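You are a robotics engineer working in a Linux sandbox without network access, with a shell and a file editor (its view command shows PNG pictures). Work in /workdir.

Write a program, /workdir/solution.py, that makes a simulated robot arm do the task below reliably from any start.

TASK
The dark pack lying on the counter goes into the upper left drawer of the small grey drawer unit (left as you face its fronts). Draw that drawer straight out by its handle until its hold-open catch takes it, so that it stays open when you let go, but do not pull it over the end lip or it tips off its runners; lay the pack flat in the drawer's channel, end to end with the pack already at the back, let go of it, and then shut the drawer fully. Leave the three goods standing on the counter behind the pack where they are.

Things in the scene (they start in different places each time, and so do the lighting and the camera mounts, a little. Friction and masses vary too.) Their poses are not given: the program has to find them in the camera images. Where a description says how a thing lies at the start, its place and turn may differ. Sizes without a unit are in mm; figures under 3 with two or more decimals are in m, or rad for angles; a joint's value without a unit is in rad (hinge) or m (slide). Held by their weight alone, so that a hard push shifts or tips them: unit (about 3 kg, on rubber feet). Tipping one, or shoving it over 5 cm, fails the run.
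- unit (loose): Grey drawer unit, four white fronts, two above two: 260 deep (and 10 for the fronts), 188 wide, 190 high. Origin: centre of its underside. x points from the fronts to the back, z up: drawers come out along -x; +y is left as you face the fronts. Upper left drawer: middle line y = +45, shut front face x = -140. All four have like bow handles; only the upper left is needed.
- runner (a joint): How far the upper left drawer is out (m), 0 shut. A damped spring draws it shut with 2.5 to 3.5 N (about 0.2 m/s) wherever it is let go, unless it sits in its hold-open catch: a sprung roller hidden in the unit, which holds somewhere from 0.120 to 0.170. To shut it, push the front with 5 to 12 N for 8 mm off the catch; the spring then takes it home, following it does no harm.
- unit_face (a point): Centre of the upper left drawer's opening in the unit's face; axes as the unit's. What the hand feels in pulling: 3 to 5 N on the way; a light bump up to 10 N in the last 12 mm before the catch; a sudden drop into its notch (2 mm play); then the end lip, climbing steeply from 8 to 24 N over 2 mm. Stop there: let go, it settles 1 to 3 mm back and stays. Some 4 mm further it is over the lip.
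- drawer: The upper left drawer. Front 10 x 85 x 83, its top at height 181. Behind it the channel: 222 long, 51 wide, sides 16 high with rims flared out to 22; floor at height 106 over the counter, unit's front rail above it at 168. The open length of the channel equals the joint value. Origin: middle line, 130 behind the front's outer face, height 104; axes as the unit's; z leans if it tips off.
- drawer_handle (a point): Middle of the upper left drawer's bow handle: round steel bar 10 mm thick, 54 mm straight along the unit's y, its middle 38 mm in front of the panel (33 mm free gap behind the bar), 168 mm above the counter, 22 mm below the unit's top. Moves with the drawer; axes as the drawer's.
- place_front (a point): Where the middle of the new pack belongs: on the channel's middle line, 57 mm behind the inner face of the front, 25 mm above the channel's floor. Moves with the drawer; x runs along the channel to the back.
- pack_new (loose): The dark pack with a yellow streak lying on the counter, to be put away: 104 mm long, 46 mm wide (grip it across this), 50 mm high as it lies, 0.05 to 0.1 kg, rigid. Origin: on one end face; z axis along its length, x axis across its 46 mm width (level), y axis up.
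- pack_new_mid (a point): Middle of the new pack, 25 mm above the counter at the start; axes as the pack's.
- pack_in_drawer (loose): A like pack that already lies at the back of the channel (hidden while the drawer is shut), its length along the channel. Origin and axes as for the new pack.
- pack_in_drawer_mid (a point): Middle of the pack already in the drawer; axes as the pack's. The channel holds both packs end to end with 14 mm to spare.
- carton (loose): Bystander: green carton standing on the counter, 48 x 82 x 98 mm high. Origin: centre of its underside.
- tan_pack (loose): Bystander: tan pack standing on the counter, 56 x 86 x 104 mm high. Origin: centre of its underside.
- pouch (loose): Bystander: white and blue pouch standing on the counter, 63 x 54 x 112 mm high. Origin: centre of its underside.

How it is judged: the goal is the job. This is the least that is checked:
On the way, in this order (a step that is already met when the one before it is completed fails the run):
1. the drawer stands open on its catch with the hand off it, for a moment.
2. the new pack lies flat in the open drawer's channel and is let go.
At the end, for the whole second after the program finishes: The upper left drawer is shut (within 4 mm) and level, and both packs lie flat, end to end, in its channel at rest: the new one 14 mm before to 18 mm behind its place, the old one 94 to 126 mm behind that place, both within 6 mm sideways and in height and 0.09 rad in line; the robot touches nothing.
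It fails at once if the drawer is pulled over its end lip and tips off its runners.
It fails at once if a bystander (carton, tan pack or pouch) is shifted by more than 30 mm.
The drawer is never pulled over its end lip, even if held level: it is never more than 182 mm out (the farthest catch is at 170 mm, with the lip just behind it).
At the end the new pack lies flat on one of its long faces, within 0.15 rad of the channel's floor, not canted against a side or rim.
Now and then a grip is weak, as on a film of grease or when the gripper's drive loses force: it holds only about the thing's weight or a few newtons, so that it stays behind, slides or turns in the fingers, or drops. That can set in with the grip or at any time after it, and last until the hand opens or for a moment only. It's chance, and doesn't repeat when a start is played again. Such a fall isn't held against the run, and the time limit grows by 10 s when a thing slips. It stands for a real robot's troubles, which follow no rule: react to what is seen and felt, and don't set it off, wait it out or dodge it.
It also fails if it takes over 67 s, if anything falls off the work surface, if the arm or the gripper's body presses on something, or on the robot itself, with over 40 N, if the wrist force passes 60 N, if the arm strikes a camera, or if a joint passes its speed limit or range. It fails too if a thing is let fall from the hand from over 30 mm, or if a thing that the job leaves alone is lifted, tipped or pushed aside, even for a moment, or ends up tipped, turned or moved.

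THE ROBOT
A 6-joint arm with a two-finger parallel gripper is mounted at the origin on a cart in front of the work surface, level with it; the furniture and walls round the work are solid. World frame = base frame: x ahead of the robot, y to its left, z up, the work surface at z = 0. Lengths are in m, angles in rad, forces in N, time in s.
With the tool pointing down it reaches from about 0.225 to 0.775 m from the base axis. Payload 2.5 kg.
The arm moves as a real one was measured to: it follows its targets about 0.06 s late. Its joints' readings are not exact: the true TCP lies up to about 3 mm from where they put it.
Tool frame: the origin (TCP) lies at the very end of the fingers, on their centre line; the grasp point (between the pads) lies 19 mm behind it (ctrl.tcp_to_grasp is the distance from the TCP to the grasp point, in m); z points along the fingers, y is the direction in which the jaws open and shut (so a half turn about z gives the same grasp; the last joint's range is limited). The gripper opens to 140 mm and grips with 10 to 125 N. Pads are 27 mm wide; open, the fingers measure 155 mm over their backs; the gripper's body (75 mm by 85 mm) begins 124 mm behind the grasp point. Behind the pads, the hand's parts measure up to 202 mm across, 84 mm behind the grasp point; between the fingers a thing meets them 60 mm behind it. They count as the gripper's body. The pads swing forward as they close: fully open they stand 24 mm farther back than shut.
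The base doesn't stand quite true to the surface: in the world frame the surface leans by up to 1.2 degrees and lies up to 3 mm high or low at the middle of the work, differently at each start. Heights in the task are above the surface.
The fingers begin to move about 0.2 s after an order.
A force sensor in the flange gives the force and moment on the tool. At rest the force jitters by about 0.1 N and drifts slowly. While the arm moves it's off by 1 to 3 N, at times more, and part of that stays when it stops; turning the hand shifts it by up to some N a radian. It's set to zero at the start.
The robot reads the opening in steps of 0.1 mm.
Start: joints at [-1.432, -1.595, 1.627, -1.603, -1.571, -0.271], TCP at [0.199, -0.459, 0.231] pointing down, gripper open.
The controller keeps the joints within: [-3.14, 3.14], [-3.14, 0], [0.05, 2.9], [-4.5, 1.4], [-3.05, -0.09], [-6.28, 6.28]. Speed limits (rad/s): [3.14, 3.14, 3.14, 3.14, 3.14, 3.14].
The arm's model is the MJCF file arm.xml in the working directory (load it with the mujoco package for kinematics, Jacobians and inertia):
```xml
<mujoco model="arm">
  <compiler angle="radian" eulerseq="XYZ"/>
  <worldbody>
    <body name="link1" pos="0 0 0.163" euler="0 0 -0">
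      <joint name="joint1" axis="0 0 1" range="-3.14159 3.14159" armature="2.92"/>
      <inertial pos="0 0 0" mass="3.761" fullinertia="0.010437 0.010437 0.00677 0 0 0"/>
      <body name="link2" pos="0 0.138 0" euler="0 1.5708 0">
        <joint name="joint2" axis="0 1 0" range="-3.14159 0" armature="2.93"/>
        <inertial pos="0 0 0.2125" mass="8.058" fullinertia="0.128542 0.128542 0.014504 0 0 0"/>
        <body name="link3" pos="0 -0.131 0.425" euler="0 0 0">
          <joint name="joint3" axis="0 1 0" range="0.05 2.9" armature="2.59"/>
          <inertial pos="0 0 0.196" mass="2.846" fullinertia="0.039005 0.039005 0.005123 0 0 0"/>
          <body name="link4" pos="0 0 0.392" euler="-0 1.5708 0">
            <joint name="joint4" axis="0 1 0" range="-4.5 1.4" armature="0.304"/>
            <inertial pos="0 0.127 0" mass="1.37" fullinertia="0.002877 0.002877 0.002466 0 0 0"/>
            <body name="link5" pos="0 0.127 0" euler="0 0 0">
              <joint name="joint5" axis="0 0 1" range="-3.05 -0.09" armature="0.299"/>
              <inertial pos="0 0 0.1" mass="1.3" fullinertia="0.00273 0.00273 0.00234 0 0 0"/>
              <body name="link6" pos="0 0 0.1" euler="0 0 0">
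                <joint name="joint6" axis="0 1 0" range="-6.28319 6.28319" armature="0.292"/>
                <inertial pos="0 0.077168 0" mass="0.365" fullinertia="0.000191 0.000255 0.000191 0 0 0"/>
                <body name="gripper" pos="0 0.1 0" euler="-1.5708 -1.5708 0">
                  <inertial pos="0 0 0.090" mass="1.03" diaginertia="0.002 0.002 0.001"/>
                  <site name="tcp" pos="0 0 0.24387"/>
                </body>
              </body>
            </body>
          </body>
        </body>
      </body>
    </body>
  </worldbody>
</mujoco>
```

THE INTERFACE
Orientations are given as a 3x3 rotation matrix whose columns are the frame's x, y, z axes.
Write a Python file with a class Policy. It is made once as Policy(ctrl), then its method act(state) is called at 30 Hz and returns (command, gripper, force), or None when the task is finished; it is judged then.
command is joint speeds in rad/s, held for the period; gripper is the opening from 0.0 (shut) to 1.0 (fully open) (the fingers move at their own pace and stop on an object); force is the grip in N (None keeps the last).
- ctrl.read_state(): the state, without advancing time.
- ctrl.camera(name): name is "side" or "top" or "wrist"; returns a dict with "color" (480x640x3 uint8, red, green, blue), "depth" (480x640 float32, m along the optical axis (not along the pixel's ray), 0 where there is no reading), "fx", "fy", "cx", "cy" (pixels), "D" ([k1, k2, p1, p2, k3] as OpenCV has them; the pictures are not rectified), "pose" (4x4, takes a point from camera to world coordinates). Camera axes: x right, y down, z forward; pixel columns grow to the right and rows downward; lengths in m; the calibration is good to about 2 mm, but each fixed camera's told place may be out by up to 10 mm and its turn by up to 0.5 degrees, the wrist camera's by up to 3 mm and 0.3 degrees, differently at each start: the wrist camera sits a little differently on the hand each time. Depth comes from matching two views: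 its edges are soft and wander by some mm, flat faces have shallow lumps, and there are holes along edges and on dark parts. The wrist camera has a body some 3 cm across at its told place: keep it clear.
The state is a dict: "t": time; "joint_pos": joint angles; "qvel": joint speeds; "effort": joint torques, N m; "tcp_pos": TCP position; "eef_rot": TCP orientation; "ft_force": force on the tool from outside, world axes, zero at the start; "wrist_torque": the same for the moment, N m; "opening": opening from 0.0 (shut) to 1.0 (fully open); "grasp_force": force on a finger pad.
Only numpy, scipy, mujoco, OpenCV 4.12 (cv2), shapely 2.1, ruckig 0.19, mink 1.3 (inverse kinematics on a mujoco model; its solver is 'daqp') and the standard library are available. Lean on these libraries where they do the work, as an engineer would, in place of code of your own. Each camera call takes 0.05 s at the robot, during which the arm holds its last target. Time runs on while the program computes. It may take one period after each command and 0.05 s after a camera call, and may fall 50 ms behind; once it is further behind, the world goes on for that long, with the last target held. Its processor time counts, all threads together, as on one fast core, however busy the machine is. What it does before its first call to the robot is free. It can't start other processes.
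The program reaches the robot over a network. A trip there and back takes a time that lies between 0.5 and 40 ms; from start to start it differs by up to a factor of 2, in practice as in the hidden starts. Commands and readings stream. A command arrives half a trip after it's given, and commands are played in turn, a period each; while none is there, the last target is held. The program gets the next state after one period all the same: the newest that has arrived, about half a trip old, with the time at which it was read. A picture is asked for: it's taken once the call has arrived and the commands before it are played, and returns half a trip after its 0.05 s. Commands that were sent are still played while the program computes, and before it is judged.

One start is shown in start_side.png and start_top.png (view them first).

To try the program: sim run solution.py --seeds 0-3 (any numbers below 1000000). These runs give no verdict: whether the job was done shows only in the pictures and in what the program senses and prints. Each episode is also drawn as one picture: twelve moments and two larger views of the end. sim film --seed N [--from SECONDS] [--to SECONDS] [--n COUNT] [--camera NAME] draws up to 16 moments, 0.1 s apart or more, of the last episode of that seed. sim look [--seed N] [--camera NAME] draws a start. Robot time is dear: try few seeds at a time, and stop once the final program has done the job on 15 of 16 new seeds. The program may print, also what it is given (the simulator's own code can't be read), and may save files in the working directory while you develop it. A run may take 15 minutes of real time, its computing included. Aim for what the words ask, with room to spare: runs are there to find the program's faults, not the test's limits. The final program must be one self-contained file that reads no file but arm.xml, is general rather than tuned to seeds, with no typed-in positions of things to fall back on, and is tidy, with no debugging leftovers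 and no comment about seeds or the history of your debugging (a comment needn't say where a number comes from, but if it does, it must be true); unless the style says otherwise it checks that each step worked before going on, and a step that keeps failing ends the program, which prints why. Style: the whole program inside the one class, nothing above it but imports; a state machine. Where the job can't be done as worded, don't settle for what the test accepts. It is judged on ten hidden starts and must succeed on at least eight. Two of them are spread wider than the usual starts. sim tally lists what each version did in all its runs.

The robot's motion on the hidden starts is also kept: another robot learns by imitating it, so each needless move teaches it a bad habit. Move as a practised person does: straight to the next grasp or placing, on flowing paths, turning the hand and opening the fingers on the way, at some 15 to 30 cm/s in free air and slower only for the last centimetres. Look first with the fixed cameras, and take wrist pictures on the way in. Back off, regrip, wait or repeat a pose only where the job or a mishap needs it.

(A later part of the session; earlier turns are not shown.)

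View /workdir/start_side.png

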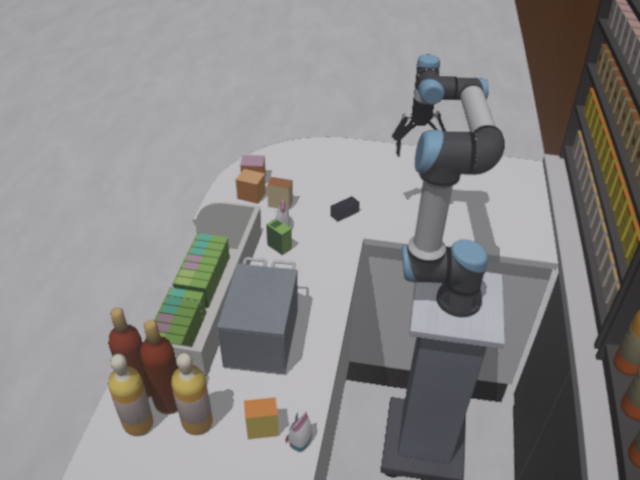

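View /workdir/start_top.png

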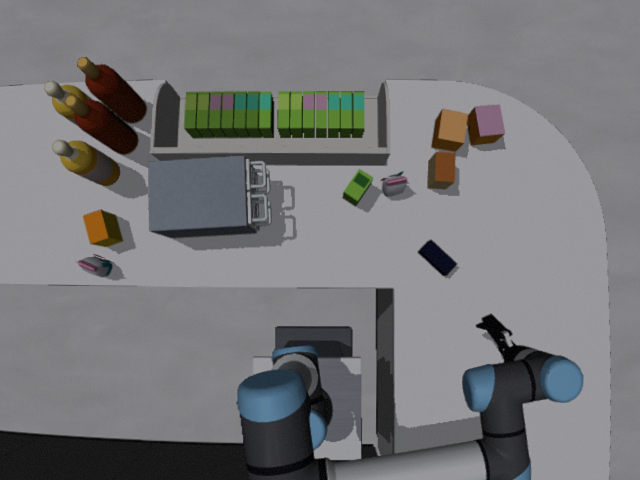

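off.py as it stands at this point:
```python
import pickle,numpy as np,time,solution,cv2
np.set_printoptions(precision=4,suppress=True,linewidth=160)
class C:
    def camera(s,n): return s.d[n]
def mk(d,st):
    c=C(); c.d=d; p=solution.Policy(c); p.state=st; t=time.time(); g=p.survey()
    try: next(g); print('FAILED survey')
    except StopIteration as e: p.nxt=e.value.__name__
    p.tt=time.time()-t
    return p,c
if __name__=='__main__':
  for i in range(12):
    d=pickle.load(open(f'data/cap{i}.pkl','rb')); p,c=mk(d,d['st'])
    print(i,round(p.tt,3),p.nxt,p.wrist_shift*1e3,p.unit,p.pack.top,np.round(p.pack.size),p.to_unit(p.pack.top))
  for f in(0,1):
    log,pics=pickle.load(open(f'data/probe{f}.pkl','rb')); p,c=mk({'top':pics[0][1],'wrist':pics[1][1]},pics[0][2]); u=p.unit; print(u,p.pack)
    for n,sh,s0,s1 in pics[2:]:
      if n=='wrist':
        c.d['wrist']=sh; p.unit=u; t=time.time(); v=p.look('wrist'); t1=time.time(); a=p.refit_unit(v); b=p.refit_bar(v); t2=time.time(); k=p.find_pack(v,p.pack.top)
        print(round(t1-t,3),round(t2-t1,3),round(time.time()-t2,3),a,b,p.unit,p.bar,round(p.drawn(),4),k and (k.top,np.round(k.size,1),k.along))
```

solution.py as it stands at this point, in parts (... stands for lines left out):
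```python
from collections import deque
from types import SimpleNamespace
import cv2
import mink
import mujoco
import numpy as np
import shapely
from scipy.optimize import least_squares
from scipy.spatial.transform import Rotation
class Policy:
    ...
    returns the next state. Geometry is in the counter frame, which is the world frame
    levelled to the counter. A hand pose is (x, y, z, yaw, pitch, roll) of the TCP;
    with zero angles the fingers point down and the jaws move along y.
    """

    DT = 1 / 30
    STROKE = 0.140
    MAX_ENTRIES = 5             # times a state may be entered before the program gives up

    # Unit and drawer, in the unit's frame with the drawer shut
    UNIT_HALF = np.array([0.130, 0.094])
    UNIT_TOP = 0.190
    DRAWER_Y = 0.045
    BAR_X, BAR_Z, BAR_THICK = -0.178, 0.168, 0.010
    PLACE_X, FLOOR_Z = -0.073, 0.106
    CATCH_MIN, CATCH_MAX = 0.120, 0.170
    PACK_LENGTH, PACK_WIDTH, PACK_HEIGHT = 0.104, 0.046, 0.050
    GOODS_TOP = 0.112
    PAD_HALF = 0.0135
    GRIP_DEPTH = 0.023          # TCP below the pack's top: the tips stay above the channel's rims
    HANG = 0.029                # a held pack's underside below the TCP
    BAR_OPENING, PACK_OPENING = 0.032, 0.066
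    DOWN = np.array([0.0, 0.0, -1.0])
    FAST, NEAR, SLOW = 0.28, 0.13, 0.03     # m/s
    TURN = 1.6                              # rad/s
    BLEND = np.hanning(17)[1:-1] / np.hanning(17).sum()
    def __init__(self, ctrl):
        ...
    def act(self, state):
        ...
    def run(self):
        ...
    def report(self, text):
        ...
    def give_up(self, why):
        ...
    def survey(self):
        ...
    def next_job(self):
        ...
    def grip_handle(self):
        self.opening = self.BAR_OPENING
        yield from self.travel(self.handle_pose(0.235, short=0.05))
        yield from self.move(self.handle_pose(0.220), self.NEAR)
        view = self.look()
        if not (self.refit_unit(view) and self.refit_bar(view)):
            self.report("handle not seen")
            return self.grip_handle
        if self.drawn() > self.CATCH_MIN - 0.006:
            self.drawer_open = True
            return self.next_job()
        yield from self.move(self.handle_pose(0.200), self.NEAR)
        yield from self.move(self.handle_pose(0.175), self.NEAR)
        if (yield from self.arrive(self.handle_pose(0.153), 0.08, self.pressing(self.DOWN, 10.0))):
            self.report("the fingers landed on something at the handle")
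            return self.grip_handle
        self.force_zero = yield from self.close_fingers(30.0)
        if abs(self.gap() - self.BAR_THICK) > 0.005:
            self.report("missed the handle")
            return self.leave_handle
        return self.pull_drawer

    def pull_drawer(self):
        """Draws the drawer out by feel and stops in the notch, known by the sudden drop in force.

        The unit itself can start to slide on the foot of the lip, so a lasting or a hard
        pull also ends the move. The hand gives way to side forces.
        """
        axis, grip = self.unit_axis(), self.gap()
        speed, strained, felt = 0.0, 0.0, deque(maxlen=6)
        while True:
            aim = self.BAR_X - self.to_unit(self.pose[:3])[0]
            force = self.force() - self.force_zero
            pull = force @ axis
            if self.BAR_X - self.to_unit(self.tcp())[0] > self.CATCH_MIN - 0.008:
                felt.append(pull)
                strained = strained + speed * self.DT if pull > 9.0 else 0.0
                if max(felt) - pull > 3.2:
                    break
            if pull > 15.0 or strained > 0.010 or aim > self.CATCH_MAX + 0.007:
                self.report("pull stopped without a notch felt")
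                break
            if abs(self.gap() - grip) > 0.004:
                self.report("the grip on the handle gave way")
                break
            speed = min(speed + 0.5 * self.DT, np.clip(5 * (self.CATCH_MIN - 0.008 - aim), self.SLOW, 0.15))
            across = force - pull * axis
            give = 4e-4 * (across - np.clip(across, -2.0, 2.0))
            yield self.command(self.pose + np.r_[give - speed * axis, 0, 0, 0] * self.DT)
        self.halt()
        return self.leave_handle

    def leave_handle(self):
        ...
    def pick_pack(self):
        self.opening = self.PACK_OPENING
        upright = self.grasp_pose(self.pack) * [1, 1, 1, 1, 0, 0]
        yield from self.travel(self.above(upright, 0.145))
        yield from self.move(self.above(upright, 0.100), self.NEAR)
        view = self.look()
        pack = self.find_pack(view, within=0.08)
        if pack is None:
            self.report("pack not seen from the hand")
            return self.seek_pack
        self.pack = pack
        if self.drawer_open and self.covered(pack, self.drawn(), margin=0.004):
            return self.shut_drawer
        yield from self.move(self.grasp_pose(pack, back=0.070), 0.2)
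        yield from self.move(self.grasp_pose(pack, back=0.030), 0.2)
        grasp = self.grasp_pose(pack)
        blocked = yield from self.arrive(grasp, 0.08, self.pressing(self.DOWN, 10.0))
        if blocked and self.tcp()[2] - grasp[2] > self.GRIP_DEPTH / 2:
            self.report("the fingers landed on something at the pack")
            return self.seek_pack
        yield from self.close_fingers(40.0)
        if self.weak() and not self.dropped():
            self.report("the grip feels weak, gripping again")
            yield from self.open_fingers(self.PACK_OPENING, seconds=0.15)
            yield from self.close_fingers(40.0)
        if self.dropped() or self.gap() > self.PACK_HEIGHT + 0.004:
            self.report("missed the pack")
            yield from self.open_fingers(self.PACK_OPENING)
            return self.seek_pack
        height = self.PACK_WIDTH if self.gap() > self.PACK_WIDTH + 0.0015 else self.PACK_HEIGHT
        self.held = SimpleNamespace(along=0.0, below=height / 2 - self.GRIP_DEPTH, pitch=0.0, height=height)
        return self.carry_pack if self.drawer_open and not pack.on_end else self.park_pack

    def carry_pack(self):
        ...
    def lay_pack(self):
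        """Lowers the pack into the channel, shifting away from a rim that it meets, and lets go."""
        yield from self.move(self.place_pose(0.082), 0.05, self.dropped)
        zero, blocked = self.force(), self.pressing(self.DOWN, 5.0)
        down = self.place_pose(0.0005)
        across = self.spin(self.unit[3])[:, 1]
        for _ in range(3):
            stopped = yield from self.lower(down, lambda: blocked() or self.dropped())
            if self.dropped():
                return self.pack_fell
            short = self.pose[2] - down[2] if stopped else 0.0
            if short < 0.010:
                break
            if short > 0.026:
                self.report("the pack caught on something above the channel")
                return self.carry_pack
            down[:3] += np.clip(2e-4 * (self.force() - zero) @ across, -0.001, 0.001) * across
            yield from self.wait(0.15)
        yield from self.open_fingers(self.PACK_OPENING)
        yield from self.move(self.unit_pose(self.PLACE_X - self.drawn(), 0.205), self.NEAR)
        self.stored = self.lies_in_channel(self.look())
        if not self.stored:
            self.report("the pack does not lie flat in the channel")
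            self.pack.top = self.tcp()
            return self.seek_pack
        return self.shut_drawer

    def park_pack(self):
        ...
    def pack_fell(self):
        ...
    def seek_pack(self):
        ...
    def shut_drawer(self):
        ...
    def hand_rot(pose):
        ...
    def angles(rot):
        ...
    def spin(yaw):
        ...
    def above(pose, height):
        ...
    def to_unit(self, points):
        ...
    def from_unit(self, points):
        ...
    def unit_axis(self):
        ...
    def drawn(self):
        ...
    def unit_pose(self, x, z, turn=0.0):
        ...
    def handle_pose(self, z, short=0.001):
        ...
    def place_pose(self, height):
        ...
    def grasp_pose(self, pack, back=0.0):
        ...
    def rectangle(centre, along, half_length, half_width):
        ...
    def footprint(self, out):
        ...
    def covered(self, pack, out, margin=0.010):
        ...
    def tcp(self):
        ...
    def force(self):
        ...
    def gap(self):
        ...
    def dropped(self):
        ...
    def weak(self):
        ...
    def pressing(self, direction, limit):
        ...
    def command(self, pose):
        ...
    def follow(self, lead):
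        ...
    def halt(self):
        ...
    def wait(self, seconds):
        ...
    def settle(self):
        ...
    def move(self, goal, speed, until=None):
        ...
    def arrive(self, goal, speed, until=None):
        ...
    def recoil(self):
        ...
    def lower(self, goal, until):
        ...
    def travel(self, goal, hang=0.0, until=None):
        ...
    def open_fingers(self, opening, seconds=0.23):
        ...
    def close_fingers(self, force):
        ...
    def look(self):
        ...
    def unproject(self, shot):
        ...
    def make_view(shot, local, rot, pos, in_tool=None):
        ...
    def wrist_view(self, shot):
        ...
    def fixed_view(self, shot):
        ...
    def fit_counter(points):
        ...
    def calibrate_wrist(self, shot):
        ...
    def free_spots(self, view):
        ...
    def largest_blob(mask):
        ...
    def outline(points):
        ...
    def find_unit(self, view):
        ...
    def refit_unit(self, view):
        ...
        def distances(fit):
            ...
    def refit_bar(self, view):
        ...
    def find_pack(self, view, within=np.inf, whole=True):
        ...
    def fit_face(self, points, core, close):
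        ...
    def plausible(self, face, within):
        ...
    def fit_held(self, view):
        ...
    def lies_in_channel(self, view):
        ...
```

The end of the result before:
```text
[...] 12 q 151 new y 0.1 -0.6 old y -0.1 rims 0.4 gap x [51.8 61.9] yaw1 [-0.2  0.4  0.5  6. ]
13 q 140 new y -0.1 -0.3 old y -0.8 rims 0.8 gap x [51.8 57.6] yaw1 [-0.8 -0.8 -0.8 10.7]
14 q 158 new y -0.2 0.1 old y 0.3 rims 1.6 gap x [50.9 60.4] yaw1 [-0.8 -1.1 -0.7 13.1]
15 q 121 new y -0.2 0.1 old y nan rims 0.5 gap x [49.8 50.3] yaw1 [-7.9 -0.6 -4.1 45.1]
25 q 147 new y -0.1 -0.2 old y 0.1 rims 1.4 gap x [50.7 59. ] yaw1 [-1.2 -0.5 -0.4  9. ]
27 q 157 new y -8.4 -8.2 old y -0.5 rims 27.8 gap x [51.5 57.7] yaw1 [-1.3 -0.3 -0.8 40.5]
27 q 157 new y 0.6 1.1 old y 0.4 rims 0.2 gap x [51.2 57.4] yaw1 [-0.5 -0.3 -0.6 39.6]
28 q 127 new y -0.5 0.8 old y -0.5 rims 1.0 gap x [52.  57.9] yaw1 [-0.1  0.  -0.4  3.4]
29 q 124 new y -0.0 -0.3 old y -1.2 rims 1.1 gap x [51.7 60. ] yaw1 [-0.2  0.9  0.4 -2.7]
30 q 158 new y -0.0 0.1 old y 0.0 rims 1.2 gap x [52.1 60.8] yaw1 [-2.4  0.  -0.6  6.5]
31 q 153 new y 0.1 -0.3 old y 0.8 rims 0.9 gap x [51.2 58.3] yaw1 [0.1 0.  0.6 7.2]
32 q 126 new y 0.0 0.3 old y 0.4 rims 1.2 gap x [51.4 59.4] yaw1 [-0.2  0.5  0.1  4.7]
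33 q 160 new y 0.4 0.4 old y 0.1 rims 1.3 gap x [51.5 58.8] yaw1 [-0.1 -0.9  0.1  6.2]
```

```bash
cd /workdir; cat > i.py <<'E'
from off import *
import glob,sys
for r in range(int(sys.argv[1]),len(glob.glob('data/run*'))):
    log,pics,snap=pickle.load(open(f'data/run{r}.pkl','rb')); p=solution.Policy(None); p.__dict__.update(snap)
    I=[i for i,l in enumerate(log) if l[2]=='pull_drawer']
    if not I: continue
    n=next((k for k in range(1,len(I)) if I[k]!=I[k-1]+1),len(I)); I=I[:n]
    p.unit=log[I[0]][5]; S=p.counter_rot@p.spin(p.unit[3])
    zero=np.mean([log[i][0]['ft_force'] for i in range(I[0]-8,I[0]-5)],axis=0)
    F=np.array([(log[i][0]['ft_force']-zero)@S for i in I+list(range(I[-1]+1,I[-1]+6))]); f=F[:,0]
    out=np.array([p.BAR_X-p.to_unit((log[i][0]['tcp_pos']-p.counter_pos)@p.counter_rot)[0] for i in I])
    k=np.where(out>.112)[0]; pre=[max(f[max(k[0],j-5):j+1])-f[j] for j in k[:-4]]
    print(r,f'stop {out[-1]*1e3:.0f} base {np.median(f[k[0]-8:k[0]]):.1f} max {f.max():.1f} drop {f[-14:].max()-f[-7:].min():.1f} false {max(pre,default=0):.1f} end {f[-1]:.1f} lat {abs(F[:,1]).max():.1f} vert {abs(F[:,2]).max():.1f} gripmin {min(log[i][0]["grasp_force"] for i in I):.0f}')
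E
python i.py 4; cat > sp.py <<'E'
from off import *
import sys
log,pics,snap=pickle.load(open(f'data/run{sys.argv[1]}.pkl','rb'))
t=np.array([l[0]['t'] for l in log]); P=np.array([l[0]['tcp_pos'] for l in log]); v=np.linalg.norm(np.diff(P,axis=0),axis=1)/np.maximum(np.diff(t),1e-3)
im=np.full((800,1600,3),255,np.uint8)
for k in range(5): cv2.line(im,(0,390-k*100),(1600,390-k*100),(220,220,220))
cv2.polylines(im,[np.c_[t[1:]*80,390-v*1000].astype(np.int32)],False,(0,0,0))
cv2.polylines(im,[np.c_[t*80,790-P[:,2]*1400].astype(np.int32)],False,(255,0,0))
for p in pics: cv2.circle(im,(int(p[2]['t']*80),400),4,(0,0,255),-1)
cv2.imwrite('pics/a.png',im); print(max(l[4] for l in log[1:]))
E
python sp.py 8
```

View /workdir/pics/a.png

```text
4 stop 136 base 5.7 max 8.9 drop 7.2 false 0.9 end 4.0 lat 3.7 vert 3.2 gripmin 31
5 stop 126 base 6.4 max 8.9 drop 5.3 false 1.2 end 6.0 lat 4.2 vert 3.3 gripmin 31
6 stop 122 base 6.0 max 8.4 drop 6.2 false 0.4 end 4.8 lat 4.2 vert 2.7 gripmin 31
7 stop 144 base 6.0 max 9.0 drop 5.1 false 1.0 end 5.4 lat 4.3 vert 3.7 gripmin 31
8 stop 150 base 5.2 max 8.6 drop 7.3 false 1.0 end 4.4 lat 2.9 vert 2.5 gripmin 31
9 stop 147 base 5.9 max 8.6 drop 6.5 false 1.5 end 3.6 lat 3.2 vert 3.2 gripmin 31
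10 stop 141 base 5.8 max 9.6 drop 6.4 false 0.9 end 4.6 lat 4.2 vert 3.1 gripmin 31
11 stop 150 base 5.9 max 8.6 drop 7.3 false 1.1 end 4.2 lat 3.6 vert 3.4 gripmin 31
12 stop 148 base 6.2 max 8.7 drop 6.7 false 1.0 end 3.2 lat 4.1 vert 2.8 gripmin 31
13 stop 140 base 5.6 max 9.6 drop 5.4 false 0.9 end 4.9 lat 3.3 vert 3.5 gripmin 31
14 stop 159 base 5.6 max 8.5 drop 5.4 false 1.2 end 4.6 lat 3.7 vert 3.5 gripmin 31
15 stop 120 base 6.2 max 8.6 drop 5.3 false 0.0 end 5.4 lat 3.8 vert 5.1 gripmin 31
17 stop 147 base 5.8 max 8.4 drop 5.0 false 1.4 end 5.1 lat 3.8 vert 3.3 gripmin 31
18 stop 163 base 6.0 max 9.5 drop 6.9 false 1.3 end 4.7 lat 3.3 vert 2.7 gripmin 31
19 stop 159 base 5.8 max 8.5 drop 4.9 false 1.3 end 4.6 lat 4.5 vert 3.3 gripmin 31
20 stop 120 base 5.7 max 8.4 drop 7.7 false 0.1 end 3.2 lat 4.5 vert 2.6 gripmin 31
21 stop 126 base 6.2 max 8.4 drop 4.6 false 0.7 end 5.5 lat 4.3 vert 2.5 gripmin 31
22 stop 157 base 6.2 max 8.7 drop 4.1 false 1.4 end 5.5 lat 4.5 vert 3.2 gripmin 31
23 stop 152 base 6.3 max 8.9 drop 5.9 false 1.0 end 5.3 lat 3.0 vert 3.3 gripmin 31
24 stop 163 base 6.0 max 9.5 drop 6.9 false 1.3 end 4.7 lat 3.3 vert 2.7 gripmin 31
25 stop 147 base 5.8 max 8.4 drop 5.0 false 1.4 end 5.1 lat 3.8 vert 3.3 gripmin 31
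26 stop 120 base 5.9 max 8.3 drop 5.3 false 0.0 end 5.3 lat 3.7 vert 4.2 gripmin 31
27 stop 159 base 5.8 max 8.5 drop 4.9 false 1.3 end 4.6 lat 4.5 vert 3.3 gripmin 31
28 stop 126 base 6.3 max 8.6 drop 5.0 false 1.2 end 5.8 lat 4.3 vert 3.4 gripmin 31
29 stop 121 base 5.6 max 8.0 drop 6.5 false 0.0 end 4.8 lat 4.8 vert 2.1 gripmin 31
30 stop 157 base 6.0 max 9.0 drop 5.8 false 1.4 end 5.2 lat 4.3 vert 3.2 gripmin 31
31 stop 151 base 5.7 max 8.3 drop 6.8 false 0.9 end 3.9 lat 3.9 vert 2.9 gripmin 31
32 stop 124 base 5.7 max 8.4 drop 5.1 false 0.9 end 4.9 lat 3.6 vert 2.7 gripmin 31
33 stop 160 base 5.4 max 8.6 drop 7.7 false 1.4 end 3.9 lat 4.2 vert 3.7 gripmin 31
0.02670895200000012
```

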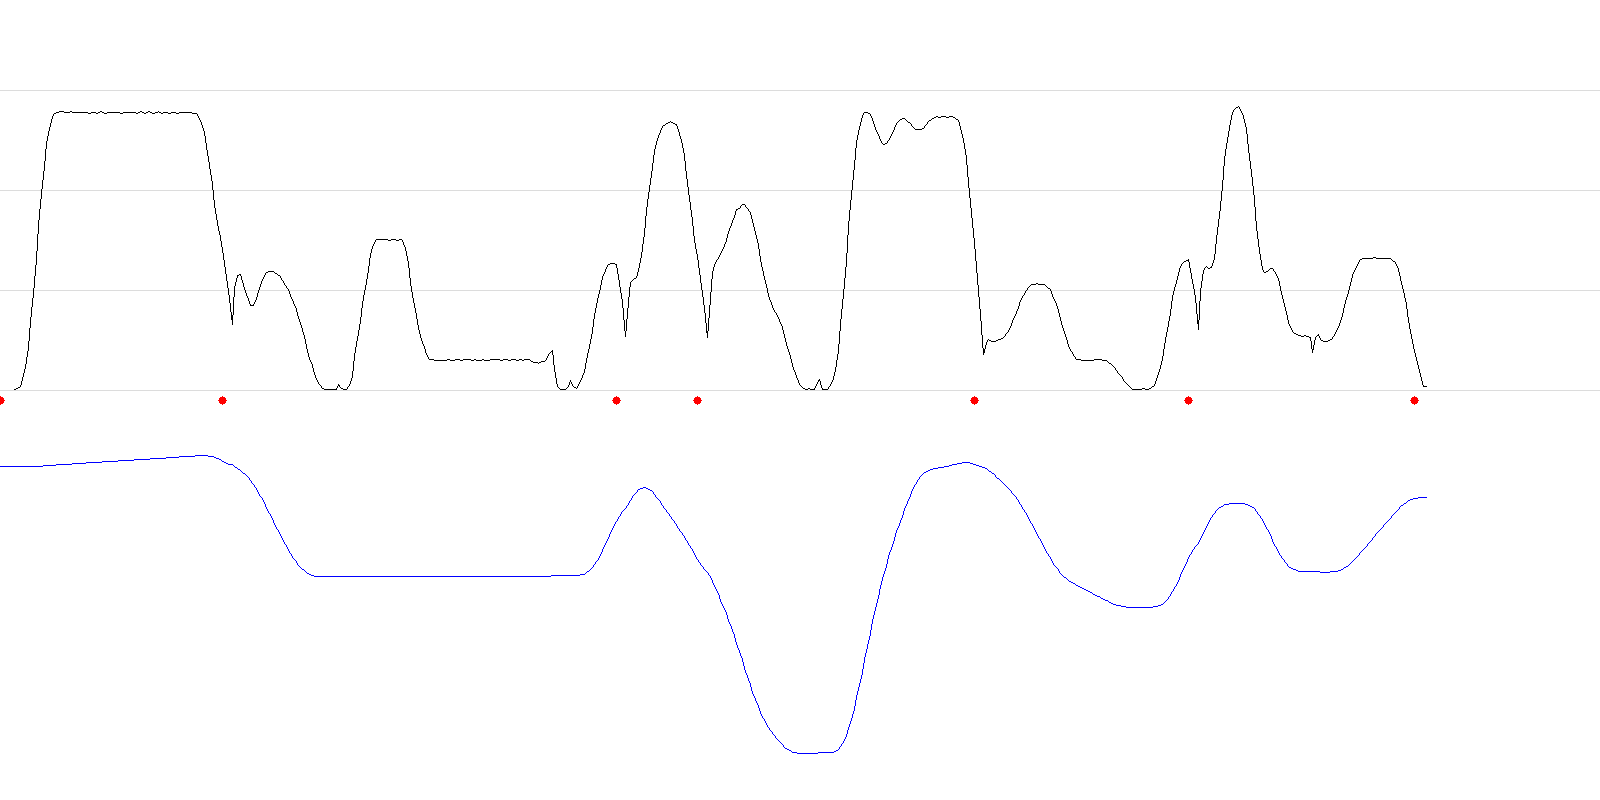

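```bash
cd /workdir; python - <<'E'
import re
s=open('solution.py').read()
def rep(a,b):
    global s
    assert a in s,a
    s=s.replace(a,b)
rep("max(felt) - pull > 3.2","max(felt) - pull > 2.8")
s=re.sub(r'.*DBG.*\n','',s)
rep('''        view = self.look()
        self.refit_unit(view)
        if not self.refit_bar(view) or self.drawn() > 0.003:
            self.report("the drawer is not shut")
            return self.shut_drawer
''','''        for _ in range(3):
            view = self.look()
            self.refit_unit(view)
            if self.refit_bar(view) and self.drawn() < 0.002:
                break
            yield from self.wait(0.3)       # it may still be on its way
        else:
            self.report("the drawer is not shut")
            return self.shut_drawer
''')
rep("MAX_ENTRIES = 5 ","MAX_ENTRIES = 6 ")
rep('''        view = self.look()
        pack = self.find_pack(view, within=0.08)
''','''        pack = self.find_pack(self.look(), within=0.08)
''')
open('solution.py','w').write(s)
E
awk 'length>120{print FILENAME": "FNR}' solution.py; cat solution.py
```

```text
solution.py: 277
solution.py: 731
solution.py: 752
from collections import deque
from types import SimpleNamespace

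import cv2
import mink
import mujoco
import numpy as np
import shapely
from scipy.optimize import least_squares
from scipy.spatial.transform import Rotation


class Policy:
    """Opens the upper left drawer, lays the dark pack in its channel and shuts it.

    A state machine: each state is a generator that yields one command a period and
    returns the next state. Geometry is in the counter frame, which is the world frame
    levelled to the counter. A hand pose is (x, y, z, yaw, pitch, roll) of the TCP;
    with zero angles the fingers point down and the jaws move along y.
    """

    DT = 1 / 30
    STROKE = 0.140
    MAX_ENTRIES = 6             # times a state may be entered before the program gives up

    # Unit and drawer, in the unit's frame with the drawer shut
    UNIT_HALF = np.array([0.130, 0.094])
    UNIT_TOP = 0.190
    DRAWER_Y = 0.045
    BAR_X, BAR_Z, BAR_THICK = -0.178, 0.168, 0.010
    PLACE_X, FLOOR_Z = -0.073, 0.106
    CATCH_MIN, CATCH_MAX = 0.120, 0.170

    PACK_LENGTH, PACK_WIDTH, PACK_HEIGHT = 0.104, 0.046, 0.050
    GOODS_TOP = 0.112
    PAD_HALF = 0.0135
    GRIP_DEPTH = 0.023          # TCP below the pack's top: the tips stay above the channel's rims
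    HANG = 0.029                # a held pack's underside below the TCP
    BAR_OPENING, PACK_OPENING = 0.032, 0.066

    DOWN = np.array([0.0, 0.0, -1.0])
    FAST, NEAR, SLOW = 0.28, 0.13, 0.03     # m/s
    TURN = 1.6                              # rad/s
    BLEND = np.hanning(17)[1:-1] / np.hanning(17).sum()

    def __init__(self, ctrl):
        cv2.setNumThreads(1)
        self.ctrl = ctrl
        self.arm = mink.Configuration(mujoco.MjModel.from_xml_path("arm.xml"))
        self.tcp_task = mink.FrameTask("tcp", "site", position_cost=1.0, orientation_cost=1.0)
        self.rays = {}
        self.counter_rot = self.counter_pos = None
        self.mount, self.mount_error = None, np.zeros(3)    # wrist camera in the tool frame
        self.opening, self.grip_force = self.STROKE, 30.0
        self.state = self.pose = self.trail = None
        self.start_xy = self.force_zero = None
        self.unit = self.bar = self.pack = self.held = self.spots = None
        self.drawer_open = self.stored = False
        self.machine = self.run()

    def act(self, state):
        self.state = state
        return next(self.machine, None)

    def run(self):
        entries = {}
        state = self.survey
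        while state:
            name = state.__name__
            entries[name] = entries.get(name, 0) + 1
            if entries[name] > self.MAX_ENTRIES:
                state = self.give_up(f"step '{name}' keeps failing")
            else:
                state = yield from state()
        yield from self.settle()

    def report(self, text):
        print(f"{self.state['t']:5.1f} s  {text}")

    def give_up(self, why):
        self.report(f"giving up: {why}")

    # ------------------------------------------------------------------ states

    def survey(self):
        """Levels the counter frame, calibrates the wrist camera, finds the unit and the pack."""
        top = self.ctrl.camera("top")
        wrist = self.ctrl.camera("wrist")
        self.counter_rot, self.counter_pos = np.eye(3), np.zeros(3)
        self.calibrate_wrist(wrist)
        self.counter_rot, self.counter_pos = self.fit_counter(self.wrist_view(wrist).points)
        self.arm.update(self.state["joint_pos"])
        self.pose = np.r_[self.tcp(), self.angles(self.counter_rot.T @ self.state["eef_rot"])]
        self.start_xy = self.pose[:2]
        self.halt()
        view = self.fixed_view(top)
        self.unit = self.find_unit(view)
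        self.pack = self.find_pack(view)
        if self.unit is None or self.pack is None:
            self.report("unit or pack not seen")
            yield from self.wait(0.1)
            return self.survey
        self.bar = self.from_unit([self.BAR_X, self.DRAWER_Y, self.BAR_Z])
        self.spots = self.free_spots(view)
        return self.next_job()

    def next_job(self):
        """A pack that the open drawer would cover is fetched out before the drawer is opened."""
        if self.drawer_open:
            return self.shut_drawer if self.covered(self.pack, self.drawn()) else self.pick_pack
        in_the_way = self.pack.on_end or self.covered(self.pack, self.CATCH_MAX)
        return self.pick_pack if in_the_way else self.grip_handle

    def grip_handle(self):
        self.opening = self.BAR_OPENING
        yield from self.travel(self.handle_pose(0.235, short=0.05))
        yield from self.move(self.handle_pose(0.220), self.NEAR)
        view = self.look()
        if not (self.refit_unit(view) and self.refit_bar(view)):
            self.report("handle not seen")
            return self.grip_handle
        if self.drawn() > self.CATCH_MIN - 0.006:
            self.drawer_open = True
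            return self.next_job()
        yield from self.move(self.handle_pose(0.200), self.NEAR)
        yield from self.move(self.handle_pose(0.175), self.NEAR)
        if (yield from self.arrive(self.handle_pose(0.153), 0.08, self.pressing(self.DOWN, 10.0))):
            self.report("the fingers landed on something at the handle")
            return self.grip_handle
        self.force_zero = yield from self.close_fingers(30.0)
        if abs(self.gap() - self.BAR_THICK) > 0.005:
            self.report("missed the handle")
            return self.leave_handle
        return self.pull_drawer

    def pull_drawer(self):
        """Draws the drawer out by feel and stops in the notch, known by the sudden drop in force.

        The unit itself can start to slide on the foot of the lip, so a lasting or a hard
        pull also ends the move. The hand gives way to side forces.
        """
        axis, grip = self.unit_axis(), self.gap()
        speed, strained, felt = 0.0, 0.0, deque(maxlen=6)
        while True:
            aim = self.BAR_X - self.to_unit(self.pose[:3])[0]
            force = self.force() - self.force_zero
            pull = force @ axis
            if self.BAR_X - self.to_unit(self.tcp())[0] > self.CATCH_MIN - 0.008:
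                felt.append(pull)
                strained = strained + speed * self.DT if pull > 9.0 else 0.0
                if max(felt) - pull > 2.8:
                    break
            if pull > 15.0 or strained > 0.010 or aim > self.CATCH_MAX + 0.007:
                self.report("pull stopped without a notch felt")
                break
            if abs(self.gap() - grip) > 0.004:
                self.report("the grip on the handle gave way")
                break
            speed = min(speed + 0.5 * self.DT, np.clip(5 * (self.CATCH_MIN - 0.008 - aim), self.SLOW, 0.15))
            across = force - pull * axis
            give = 4e-4 * (across - np.clip(across, -2.0, 2.0))
            yield self.command(self.pose + np.r_[give - speed * axis, 0, 0, 0] * self.DT)
        self.halt()
        return self.leave_handle

    def leave_handle(self):
        """Lets go, and sees on the way up whether the catch holds the drawer."""
        yield from self.open_fingers(self.BAR_OPENING)
        self.bar = np.r_[self.pose[:2], self.bar[2]]
        left_at = self.drawn()
        yield from self.move(self.handle_pose(0.212), self.NEAR)
        yield from self.move(self.handle_pose(0.222, short=0.015), self.NEAR)
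        seen = self.refit_bar(self.look())
        self.drawer_open = seen and self.drawn() > max(left_at - 0.012, self.CATCH_MIN - 0.006)
        if not self.drawer_open:
            self.report("the catch did not take the drawer")
            self.bar = self.from_unit([self.BAR_X, self.DRAWER_Y, self.BAR_Z])
            return self.grip_handle
        self.report(f"drawer on its catch, {self.drawn() * 1000:.0f} mm out")
        return self.next_job()

    def pick_pack(self):
        self.opening = self.PACK_OPENING
        upright = self.grasp_pose(self.pack) * [1, 1, 1, 1, 0, 0]
        yield from self.travel(self.above(upright, 0.145))
        yield from self.move(self.above(upright, 0.100), self.NEAR)
        pack = self.find_pack(self.look(), within=0.08)
        if pack is None:
            self.report("pack not seen from the hand")
            return self.seek_pack
        self.pack = pack
        if self.drawer_open and self.covered(pack, self.drawn(), margin=0.004):
            return self.shut_drawer
        yield from self.move(self.grasp_pose(pack, back=0.070), 0.2)
        yield from self.move(self.grasp_pose(pack, back=0.030), 0.2)
        grasp = self.grasp_pose(pack)
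        blocked = yield from self.arrive(grasp, 0.08, self.pressing(self.DOWN, 10.0))
        if blocked and self.tcp()[2] - grasp[2] > self.GRIP_DEPTH / 2:
            self.report("the fingers landed on something at the pack")
            return self.seek_pack
        yield from self.close_fingers(40.0)
        if self.weak() and not self.dropped():
            self.report("the grip feels weak, gripping again")
            yield from self.open_fingers(self.PACK_OPENING, seconds=0.15)
            yield from self.close_fingers(40.0)
        if self.dropped() or self.gap() > self.PACK_HEIGHT + 0.004:
            self.report("missed the pack")
            yield from self.open_fingers(self.PACK_OPENING)
            return self.seek_pack
        height = self.PACK_WIDTH if self.gap() > self.PACK_WIDTH + 0.0015 else self.PACK_HEIGHT
        self.held = SimpleNamespace(along=0.0, below=height / 2 - self.GRIP_DEPTH, pitch=0.0, height=height)
        return self.carry_pack if self.drawer_open and not pack.on_end else self.park_pack

    def carry_pack(self):
        """Brings the pack over the channel and sees there how it sits in the fingers."""
        if ((yield from self.travel(self.place_pose(0.105), self.HANG, self.dropped))
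                or (yield from self.move(self.place_pose(0.090), 0.05, self.dropped))):
            return self.pack_fell
        view = self.look()
        self.refit_unit(view)
        held = self.fit_held(view)
        if held is None or abs(held.pitch) > 0.35 or abs(held.along) > 0.025:
            self.report("the pack has moved too far in the fingers")
            return self.park_pack
        self.held = held
        return self.lay_pack

    def lay_pack(self):
        """Lowers the pack into the channel, shifting away from a rim that it meets, and lets go."""
        yield from self.move(self.place_pose(0.082), 0.05, self.dropped)
        zero, blocked = self.force(), self.pressing(self.DOWN, 5.0)
        down = self.place_pose(0.0005)
        across = self.spin(self.unit[3])[:, 1]
        for _ in range(3):
            stopped = yield from self.lower(down, lambda: blocked() or self.dropped())
            if self.dropped():
                return self.pack_fell
            short = self.pose[2] - down[2] if stopped else 0.0
            if short < 0.010:
                break
            if short > 0.026:
                self.report("the pack caught on something above the channel")
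                return self.carry_pack
            down[:3] += np.clip(2e-4 * (self.force() - zero) @ across, -0.001, 0.001) * across
            yield from self.wait(0.15)
        yield from self.open_fingers(self.PACK_OPENING)
        yield from self.move(self.unit_pose(self.PLACE_X - self.drawn(), 0.205), self.NEAR)
        self.stored = self.lies_in_channel(self.look())
        if not self.stored:
            self.report("the pack does not lie flat in the channel")
            self.pack.top = self.tcp()
            return self.seek_pack
        return self.shut_drawer

    def park_pack(self):
        """Sets the pack down on the nearest free spot that the open drawer leaves clear.

        A pack that stood on end is set down leaning far over, so that it comes to lie flat.
        """
        swept = self.footprint(self.CATCH_MAX)
        spots = self.spots[shapely.distance(swept, shapely.points(self.spots)) > 0.085]
        if len(spots) == 0:
            return self.give_up("no free spot on the counter for the pack")
        spot = spots[np.linalg.norm(spots - self.pose[:2], axis=1).argmin()]
        top = min(self.pack.top[2], self.unit[2] + self.held.height + 0.002)
        down, hang = np.r_[spot, top - self.GRIP_DEPTH, self.pose[3], 0, 0], self.HANG
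        if self.pack.on_end:
            lean, hang = 0.9, self.PACK_LENGTH - self.GRIP_DEPTH
            down[2] = self.unit[2] + hang * np.cos(lean) + self.PACK_HEIGHT / 2 * np.sin(lean)
            down[3:5] = np.arctan2(spot[1], spot[0]) + np.pi / 2, -lean
        if (yield from self.travel(self.above(down, 0.125), hang, self.dropped)):
            return self.pack_fell
        yield from self.move(self.above(down, 0.080), 0.2, self.dropped)
        yield from self.lower(down, self.pressing(self.DOWN, 5.0))
        yield from self.open_fingers(self.PACK_OPENING)
        yield from self.move(self.above(down, 0.11), 0.2)
        self.pack = SimpleNamespace(top=np.r_[spot, top], normal=-self.DOWN, along=self.spin(down[3])[:, 0], on_end=False)
        return self.next_job()

    def pack_fell(self):
        """A pack that stayed behind is picked again at once; one that fell on the way is sought."""
        self.report("the pack slipped out of the fingers")
        self.opening = self.PACK_OPENING
        stayed = np.linalg.norm((self.tcp() - self.pack.top)[:2]) < 0.02 and self.pack.top[2] < self.FLOOR_Z
        self.pack.top = np.r_[self.tcp()[:2], self.pack.top[2]]
        yield self.follow(self.trail[-1])
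        return self.pick_pack if stayed else self.seek_pack

    def seek_pack(self):
        """Finds the pack again: from the hand, else from above with the arm out of the way."""
        self.opening = self.PACK_OPENING
        yaw = self.trail[-1][3]
        vantage = np.r_[self.pack.top[:2] - 0.06 * self.spin(yaw)[:2, 0], 0.26, yaw, 0, 0]
        yield from self.travel(vantage)
        yield from self.settle()
        for _ in range(4):
            view = self.look()
            if self.drawer_open and self.lies_in_channel(view):
                self.stored = True
                return self.shut_drawer
            pack = self.find_pack(view, within=0.35, whole=False)
            if pack is None or pack.normal[2] == 1.0:
                break
            yield from self.wait(0.3)       # a tilted pack may still be tumbling
        if pack is None:
            aside = np.r_[self.start_xy, vantage[2:]]
            yield from self.arrive(vantage + 0.7 * (aside - vantage), self.FAST)
            view = self.fixed_view(self.ctrl.camera("top"))
            pack = self.find_pack(view, within=0.45, whole=False)
        if pack is None and self.drawer_open:
            self.report("pack not in sight, it may lie under the drawer")
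            return self.shut_drawer
        if pack is None:
            return self.give_up("the pack is nowhere to be seen within reach")
< truncated lines 318-506 >
..., self.GRIP_DEPTH + 0.005), self.NEAR, until)):
            yield from self.recoil()
            return True
        return (yield from self.arrive(goal, 0.035, until))

    def travel(self, goal, hang=0.0, until=None):
        """Through free air, over the goods and the unit; hang is how far a load reaches below the TCP."""
        start = self.trail[-1]
        lifted = self.above(start, max(0.0, self.GOODS_TOP + hang + 0.012 - start[2]))
        line = shapely.LineString([start[:2], goal[:2] + 1e-6])
        zone = self.footprint(max(0.0, self.drawn())).convex_hull.buffer(0.075 if hang else 0.05)
        clear = self.unit[2] + self.UNIT_TOP + hang + 0.010
        way = [lifted]
        for xy in line.intersection(zone).coords:
            pose = lifted + line.project(shapely.Point(xy), normalized=True) * (goal - lifted)
            way.append(self.above(pose, max(0.0, clear - pose[2])))
        for pose in way + [goal]:
            if (yield from self.move(pose, self.FAST, until)):
                return True
        return False

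    def open_fingers(self, opening, seconds=0.23):
        """Orders the fingers open and waits out their delay."""
        self.opening = opening
        yield from self.wait(seconds)

    def close_fingers(self, force):
        """Closes until the fingers have stopped. Returns the wrist force from just before they move."""
        self.opening, self.grip_force = 0.0, force
        widest, forces, gaps = 0.0, [], deque(maxlen=3)
        for _ in range(round(1.5 / self.DT)):
            yield self.follow(self.trail[-1])
            gaps.append(self.gap())
            widest = max(widest, self.gap())
            if self.gap() > widest - 0.002:
                forces.append(self.force())
            elif np.ptp(gaps) < 0.0004:
                break
        return np.mean(forces[-3:], axis=0)

    # ------------------------------------------------------------------ vision

    def look(self):
        return self.wrist_view(self.ctrl.camera("wrist"))

    def unproject(self, shot):
        """Camera-frame points for all pixels, holes filled from their neighbours; the camera's pose."""
        lens = (shot["fx"], shot["cx"], shot["cy"])
        if lens not in self.rays:
            matrix = np.array([[shot["fx"], 0, shot["cx"]], [0, shot["fy"], shot["cy"]], [0, 0, 1]])
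            pixels = np.indices((640, 480), np.float32).T.reshape(-1, 1, 2)
            straight = cv2.undistortPoints(pixels, matrix, shot["D"]).reshape(480, 640, 2)
            self.rays[lens] = np.dstack([straight, np.ones((480, 640), np.float32)])
        valid = shot["depth"] > 0
        _, nearest = cv2.distanceTransformWithLabels(
            (~valid).astype(np.uint8), cv2.DIST_L2, 3, labelType=cv2.DIST_LABEL_PIXEL)
        depth = cv2.medianBlur(shot["depth"][valid][nearest - 1], 3)
        rot = self.counter_rot.T @ shot["pose"][:3, :3]
        pos = (shot["pose"][:3, 3] - self.counter_pos) @ self.counter_rot
        return self.rays[lens] * depth[..., None], rot, pos

    @staticmethod
    def make_view(shot, local, rot, pos, in_tool=None):
        """Per pixel: the point, its size, its colour and whether it lies on a face less steep than 50 degrees."""
        points = cv2.transform(local, np.c_[rot, pos])
        size = local[..., 2] / shot["fx"]
        step = cv2.morphologyEx(points[..., 2], cv2.MORPH_GRADIENT, np.ones((3, 3)))
        return SimpleNamespace(points=points, in_tool=in_tool, size=size, color=shot["color"],
                               flat=step < 0.0015 + 2.4 * size)

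    def wrist_view(self, shot):
        local, rot, pos = self.unproject(shot)
        pos = pos + rot @ self.mount[:, :3].T @ self.mount_error
        return self.make_view(shot, local, rot, pos, cv2.transform(local, self.mount) + self.mount_error.astype("f"))

    def fixed_view(self, shot):
        """A fixed camera's view, turned about the camera so that it sees the counter level at z = 0."""
        local, rot, pos = self.unproject(shot)
        lean, origin = self.fit_counter(cv2.transform(local, np.c_[rot, pos]))
        return self.make_view(shot, local, lean.T @ rot, np.r_[pos[:2], (pos - origin) @ lean[:, 2]])

    @staticmethod
    def fit_counter(points):
        """Rotation and origin of the large plane near z = 0."""
        p = points[::6, ::6].reshape(-1, 3).astype(float)
        terms = np.c_[p[:, :2], np.ones(len(p))]
        plane = np.array([0, 0, np.median(p[np.abs(p[:, 2]) < 0.04, 2])])
        for band in (0.02, 0.01, 0.005, 0.004):
            on = np.abs(p[:, 2] - terms @ plane) < band
            plane = np.linalg.lstsq(terms[on], p[on, 2], rcond=None)[0]
        return Rotation.from_rotvec([plane[1], -plane[0], 0]).as_matrix(), np.array([0, 0, plane[2]])

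    def calibrate_wrist(self, shot):
        """The wrist camera's mount, and the shift with which it sees the open pads where they are."""
        self.mount = self.state["eef_rot"].T @ np.c_[shot["pose"][:3, :3], shot["pose"][:3, 3] - self.state["tcp_pos"]]
        p = cv2.transform(self.unproject(shot)[0], self.mount)
        p = p[np.abs(p[..., 2] + 0.058) < 0.022]
        pads = [p[np.abs(p[:, 1] - side * self.gap() / 2) < 0.007] for side in (1, -1)]
        if min(map(len, pads)) > 100:
            edge = np.mean([np.percentile(pad[:, 0], 97) for pad in pads])
            middle = np.mean([np.median(pad[:, 1]) for pad in pads])
            self.mount_error = np.clip([self.PAD_HALF - edge, -middle, 0], -0.005, 0.005)

    def free_spots(self, view):
        """Places within easy reach with bare counter, or only the pack, all round."""
        p = view.points
        own = (np.linalg.norm(p[..., :2] - self.pack.top[:2], axis=2) < 0.07) & (np.abs(p[..., 2]) < 0.06)
        bare = cv2.medianBlur(((np.abs(p[..., 2]) < 0.012) | own).astype(np.uint8), 3)
        room = cv2.distanceTransform(bare, cv2.DIST_L2, 3) * view.size
        spots = p[::3, ::3][room[::3, ::3] > 0.085][:, :2].astype(float)
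        return spots[np.abs(np.linalg.norm(spots, axis=1) - 0.52) < 0.18]

    @staticmethod
    def largest_blob(mask):
        mask = cv2.morphologyEx(mask.astype(np.uint8), cv2.MORPH_OPEN, np.ones((5, 5)))
        count, labels, stats, _ = cv2.connectedComponentsWithStats(mask)
        return labels == 1 + np.argmax(stats[1:, cv2.CC_STAT_AREA]) if count > 1 else None

    @staticmethod
    def outline(points):
        """Middle, length and width, and yaw of the smallest rectangle round the points' x and y."""
        middle, size, angle = cv2.minAreaRect(points[:, :2].astype(np.float32) * 1000)
        return np.r_[middle, 0] / 1000, np.sort(size)[::-1] / 1000, np.radians(angle + 90 * (size[0] < size[1]))

    def find_unit(self, view):
        """The unit (x, y, z, yaw) from its top; the end with handles before it is the front."""
        top = self.largest_blob(np.abs(view.points[..., 2] - self.UNIT_TOP) < 0.008)
        if top is None:
            return None
        origin, size, yaw = self.outline(view.points[top])
        if np.abs(size / 2 - self.UNIT_HALF).max() > 0.015:
            return None
        p = (view.points[np.abs(view.points[..., 2] - self.BAR_Z) < 0.02] - origin) @ self.spin(yaw)
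        ends = p[(np.abs(np.abs(p[:, 0]) + self.BAR_X) < 0.025) & (np.abs(p[:, 1]) < self.UNIT_HALF[1]), 0]
        if (ends > 0).sum() > (ends < 0).sum():
            yaw += np.pi
        return np.r_[origin, (yaw + np.pi / 2) % (2 * np.pi) - np.pi / 2]

    def refit_unit(self, view):
        """Fits the unit's pose to the edges of its top that the hand leaves in sight."""
        z = view.points[..., 2]
        top = self.largest_blob(np.abs(z - self.unit[2] - self.UNIT_TOP) < 0.007)
        if top is None or top.sum() < 5000:
            return False
        height = np.median(z[top])
        top = self.largest_blob(np.abs(z - height) < 0.004)
        hidden = np.pad(z[1:-1, 1:-1] > height + 0.012, 1, constant_values=True)
        hidden = cv2.dilate(hidden.astype(np.uint8), np.ones((13, 13))) > 0
        edge = view.points[top & ~hidden & (cv2.erode(top.astype(np.uint8), np.ones((3, 3))) == 0)][::2]
        if len(edge) < 100:
            return False

        def distances(fit):
            p = (edge - [fit[0], fit[1], 0]) @ self.spin(fit[2])
            return (np.abs(p[:, :2]) - self.UNIT_HALF + 0.001).max(axis=1)

        fit = self.unit[[0, 1, 3]]
        for scale in (0.01, 0.001):
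            fit = least_squares(distances, fit, loss="soft_l1", f_scale=scale, x_scale=[1, 1, 8], max_nfev=15).x
        if np.median(np.abs(distances(fit))) > 0.002 or np.linalg.norm(fit[:2] - self.unit[:2]) > 0.05:
            return False
        self.unit = np.array([fit[0], fit[1], height - self.UNIT_TOP, fit[2]])
        return True

    def refit_bar(self, view):
        """Finds the handle's bar along the drawer's middle line."""
        crest = self.unit[2] + self.BAR_Z + 0.003
        p = self.to_unit(view.points[view.flat & (np.abs(view.points[..., 2] - crest) < 0.004)])
        x = p[(np.abs(p[:, 1] - self.DRAWER_Y) < 0.022) & (np.abs(p[:, 0] - self.BAR_X + 0.09) < 0.105), 0]
        if len(x) < 40:
            return False
        counts, bins = np.histogram(x, np.arange(x.min(), x.max() + 0.008, 0.004))
        middle = np.median(x[np.abs(x - bins[counts.argmax()] - 0.002) < 0.008])
        self.bar = self.from_unit([middle, self.DRAWER_Y, self.BAR_Z])
        return True

    def find_pack(self, view, within=np.inf, whole=True):
        """The mostly dark upward face that best matches a face of the new pack.

        It is sought within a distance of where the pack was last known to be. Unless whole
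        is set, a pack lying on the counter may be partly hidden. Only the wrist camera can tell a tilt.
        """
        close = view.in_tool is not None
        z = view.points[..., 2]
        red, green, blue = cv2.split(view.color.astype(np.int16))
        counter = np.median(green[::4, ::4][np.abs(z[::4, ::4]) < 0.01])
        dark = (green < 0.6 * counter) & (blue > np.maximum(red, green) - 10)
        raised = (z > 0.02) & (z < 0.26)
        if close:
            raised &= view.in_tool[..., 2] > 0.01
        if self.drawer_open:
            p = self.to_unit(view.points[raised & dark]) - [self.PLACE_X - self.drawn(), self.DRAWER_Y, self.FLOOR_Z]
            old_pack = (p[:, 0] > 0.055) & (np.abs(p[:, 1]) < 0.03) & (np.abs(p[:, 2] - 0.025) < 0.03)
            raised[raised & dark] = ~old_pack
        faces = (raised & view.flat).astype(np.uint8)
        if not close:
            faces |= cv2.morphologyEx(faces * dark, cv2.MORPH_CLOSE, np.ones((5, 5))) * raised
        faces = cv2.morphologyEx(faces, cv2.MORPH_OPEN, np.ones((3, 3)))
        count, labels, stats, _ = cv2.connectedComponentsWithStats(faces, connectivity=4)
        best, least = None, 0.018 if close else 0.035
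        for label in range(1, count):
            u, v, width, height, area = stats[label]
            window = np.s_[max(v - 4, 0):v + height + 4, max(u - 4, 0):u + width + 4]
            core = labels[window] == label
            if not 60 < area < 40000 or dark[window][core].mean() < 0.3:
                continue
            face = self.fit_face(view.points[window].astype(float), core, close)
            if face is None or not self.plausible(face, within):
                continue
            misfit = face.size - [self.PACK_HEIGHT if face.on_end else self.PACK_LENGTH, self.PACK_WIDTH + 0.002]
            if not whole and face.top[2] < self.PACK_HEIGHT + 0.01:
                misfit[misfit < 0] /= 3
            error = np.abs(misfit).sum()
            if error < least:
                best, least = face, error
        return best

    def fit_face(self, points, core, close):
        """Middle, normal, long axis and size of the rectangular face round the core pixels."""
        centre = points[core].mean(axis=0)
        normal = np.linalg.eigh(np.cov(points[core].T))[1][:, 0]
        normal *= np.sign(normal[2])
        if normal[2] < 0.7:
            return None
        if not close or normal[2] > np.cos(0.05):
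            normal = -self.DOWN
        axes = Rotation.align_vectors([normal], [-self.DOWN])[0].as_matrix()
        p = (points - centre) @ axes
        on = (cv2.dilate(core.astype(np.uint8), np.ones((7, 7))) > 0) & (np.abs(p[..., 2]) < (0.005 if close else 0.015))
        if on.sum() < 40:
            return None
        middle, size, yaw = self.outline(p[on])
        return SimpleNamespace(top=centre + axes @ middle, normal=normal, along=axes @ self.spin(yaw)[:, 0], size=size,
                               on_end=normal[2] == 1.0 and abs(centre[2] - self.PACK_LENGTH) < 0.008)

    def plausible(self, face, within):
        """Whether the pack can be there: in reach, and on the counter or on the unit or its open drawer."""
        xy, z = face.top[:2], face.top[2]
        if not 0.28 < np.linalg.norm(xy) < 0.77 or (self.pack and np.linalg.norm(xy - self.pack.top[:2]) > within):
            return False
        if z < 0.09:
            return True
        if self.pack is None:
            return False
        distance = self.footprint(max(0.0, self.drawn())).distance(shapely.Point(xy))
        return distance > 0 if face.on_end else distance < 0.02 and z > self.FLOOR_Z + 0.03

    def fit_held(self, view):
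        """Where the pack's middle is in the tool frame, and its pitch between the pads."""
        p = view.in_tool[view.flat & (np.abs(view.in_tool[..., 1]) < 0.015) & (np.abs(view.in_tool[..., 2] + 0.01) < 0.045)]
        if len(p) < 500:
            return None
        on = np.ones(len(p), bool)
        for band in (0.008, 0.004, 0.002):
            line = np.polyfit(p[on, 0], p[on, 2], 1)
            on = np.abs(p[:, 2] - np.polyval(line, p[:, 0])) < band
            if on.sum() < 300:
                return None
        pitch = np.arctan(line[0])
        along, down = np.array([np.cos(pitch), np.sin(pitch)]), np.array([-np.sin(pitch), np.cos(pitch)])
        face = p[on][:, [0, 2]]
        middle = ((np.percentile(face @ along, 99.5) + 0.001 - self.PACK_LENGTH / 2) * along
                  + (np.median(face @ down) + self.held.height / 2) * down)
        return SimpleNamespace(along=middle[0], below=middle[1], pitch=pitch, height=self.held.height)

    def lies_in_channel(self, view):
        """Whether the pack's place shows a level top face at the height of a pack lying on the floor."""
        p = self.to_unit(view.points[view.flat & (view.in_tool[..., 2] > -0.05)][::3])
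        p -= [self.PLACE_X - self.drawn(), self.DRAWER_Y, self.FLOOR_Z]
        p = p[(np.abs(p[:, 0]) < 0.040) & (np.abs(p[:, 1]) < 0.016) & (p[:, 2] > -0.01)]
        if len(p) < 200 or np.ptp(p[:, 0]) < 0.05:
            return False
        slope_x, slope_y, height = np.linalg.lstsq(np.c_[p[:, :2], np.ones(len(p))], p[:, 2], rcond=None)[0]
        return bool(abs(slope_x) < 0.05 and abs(slope_y) < 0.09
                    and self.PACK_WIDTH - 0.004 < height < self.PACK_HEIGHT + 0.004)
```

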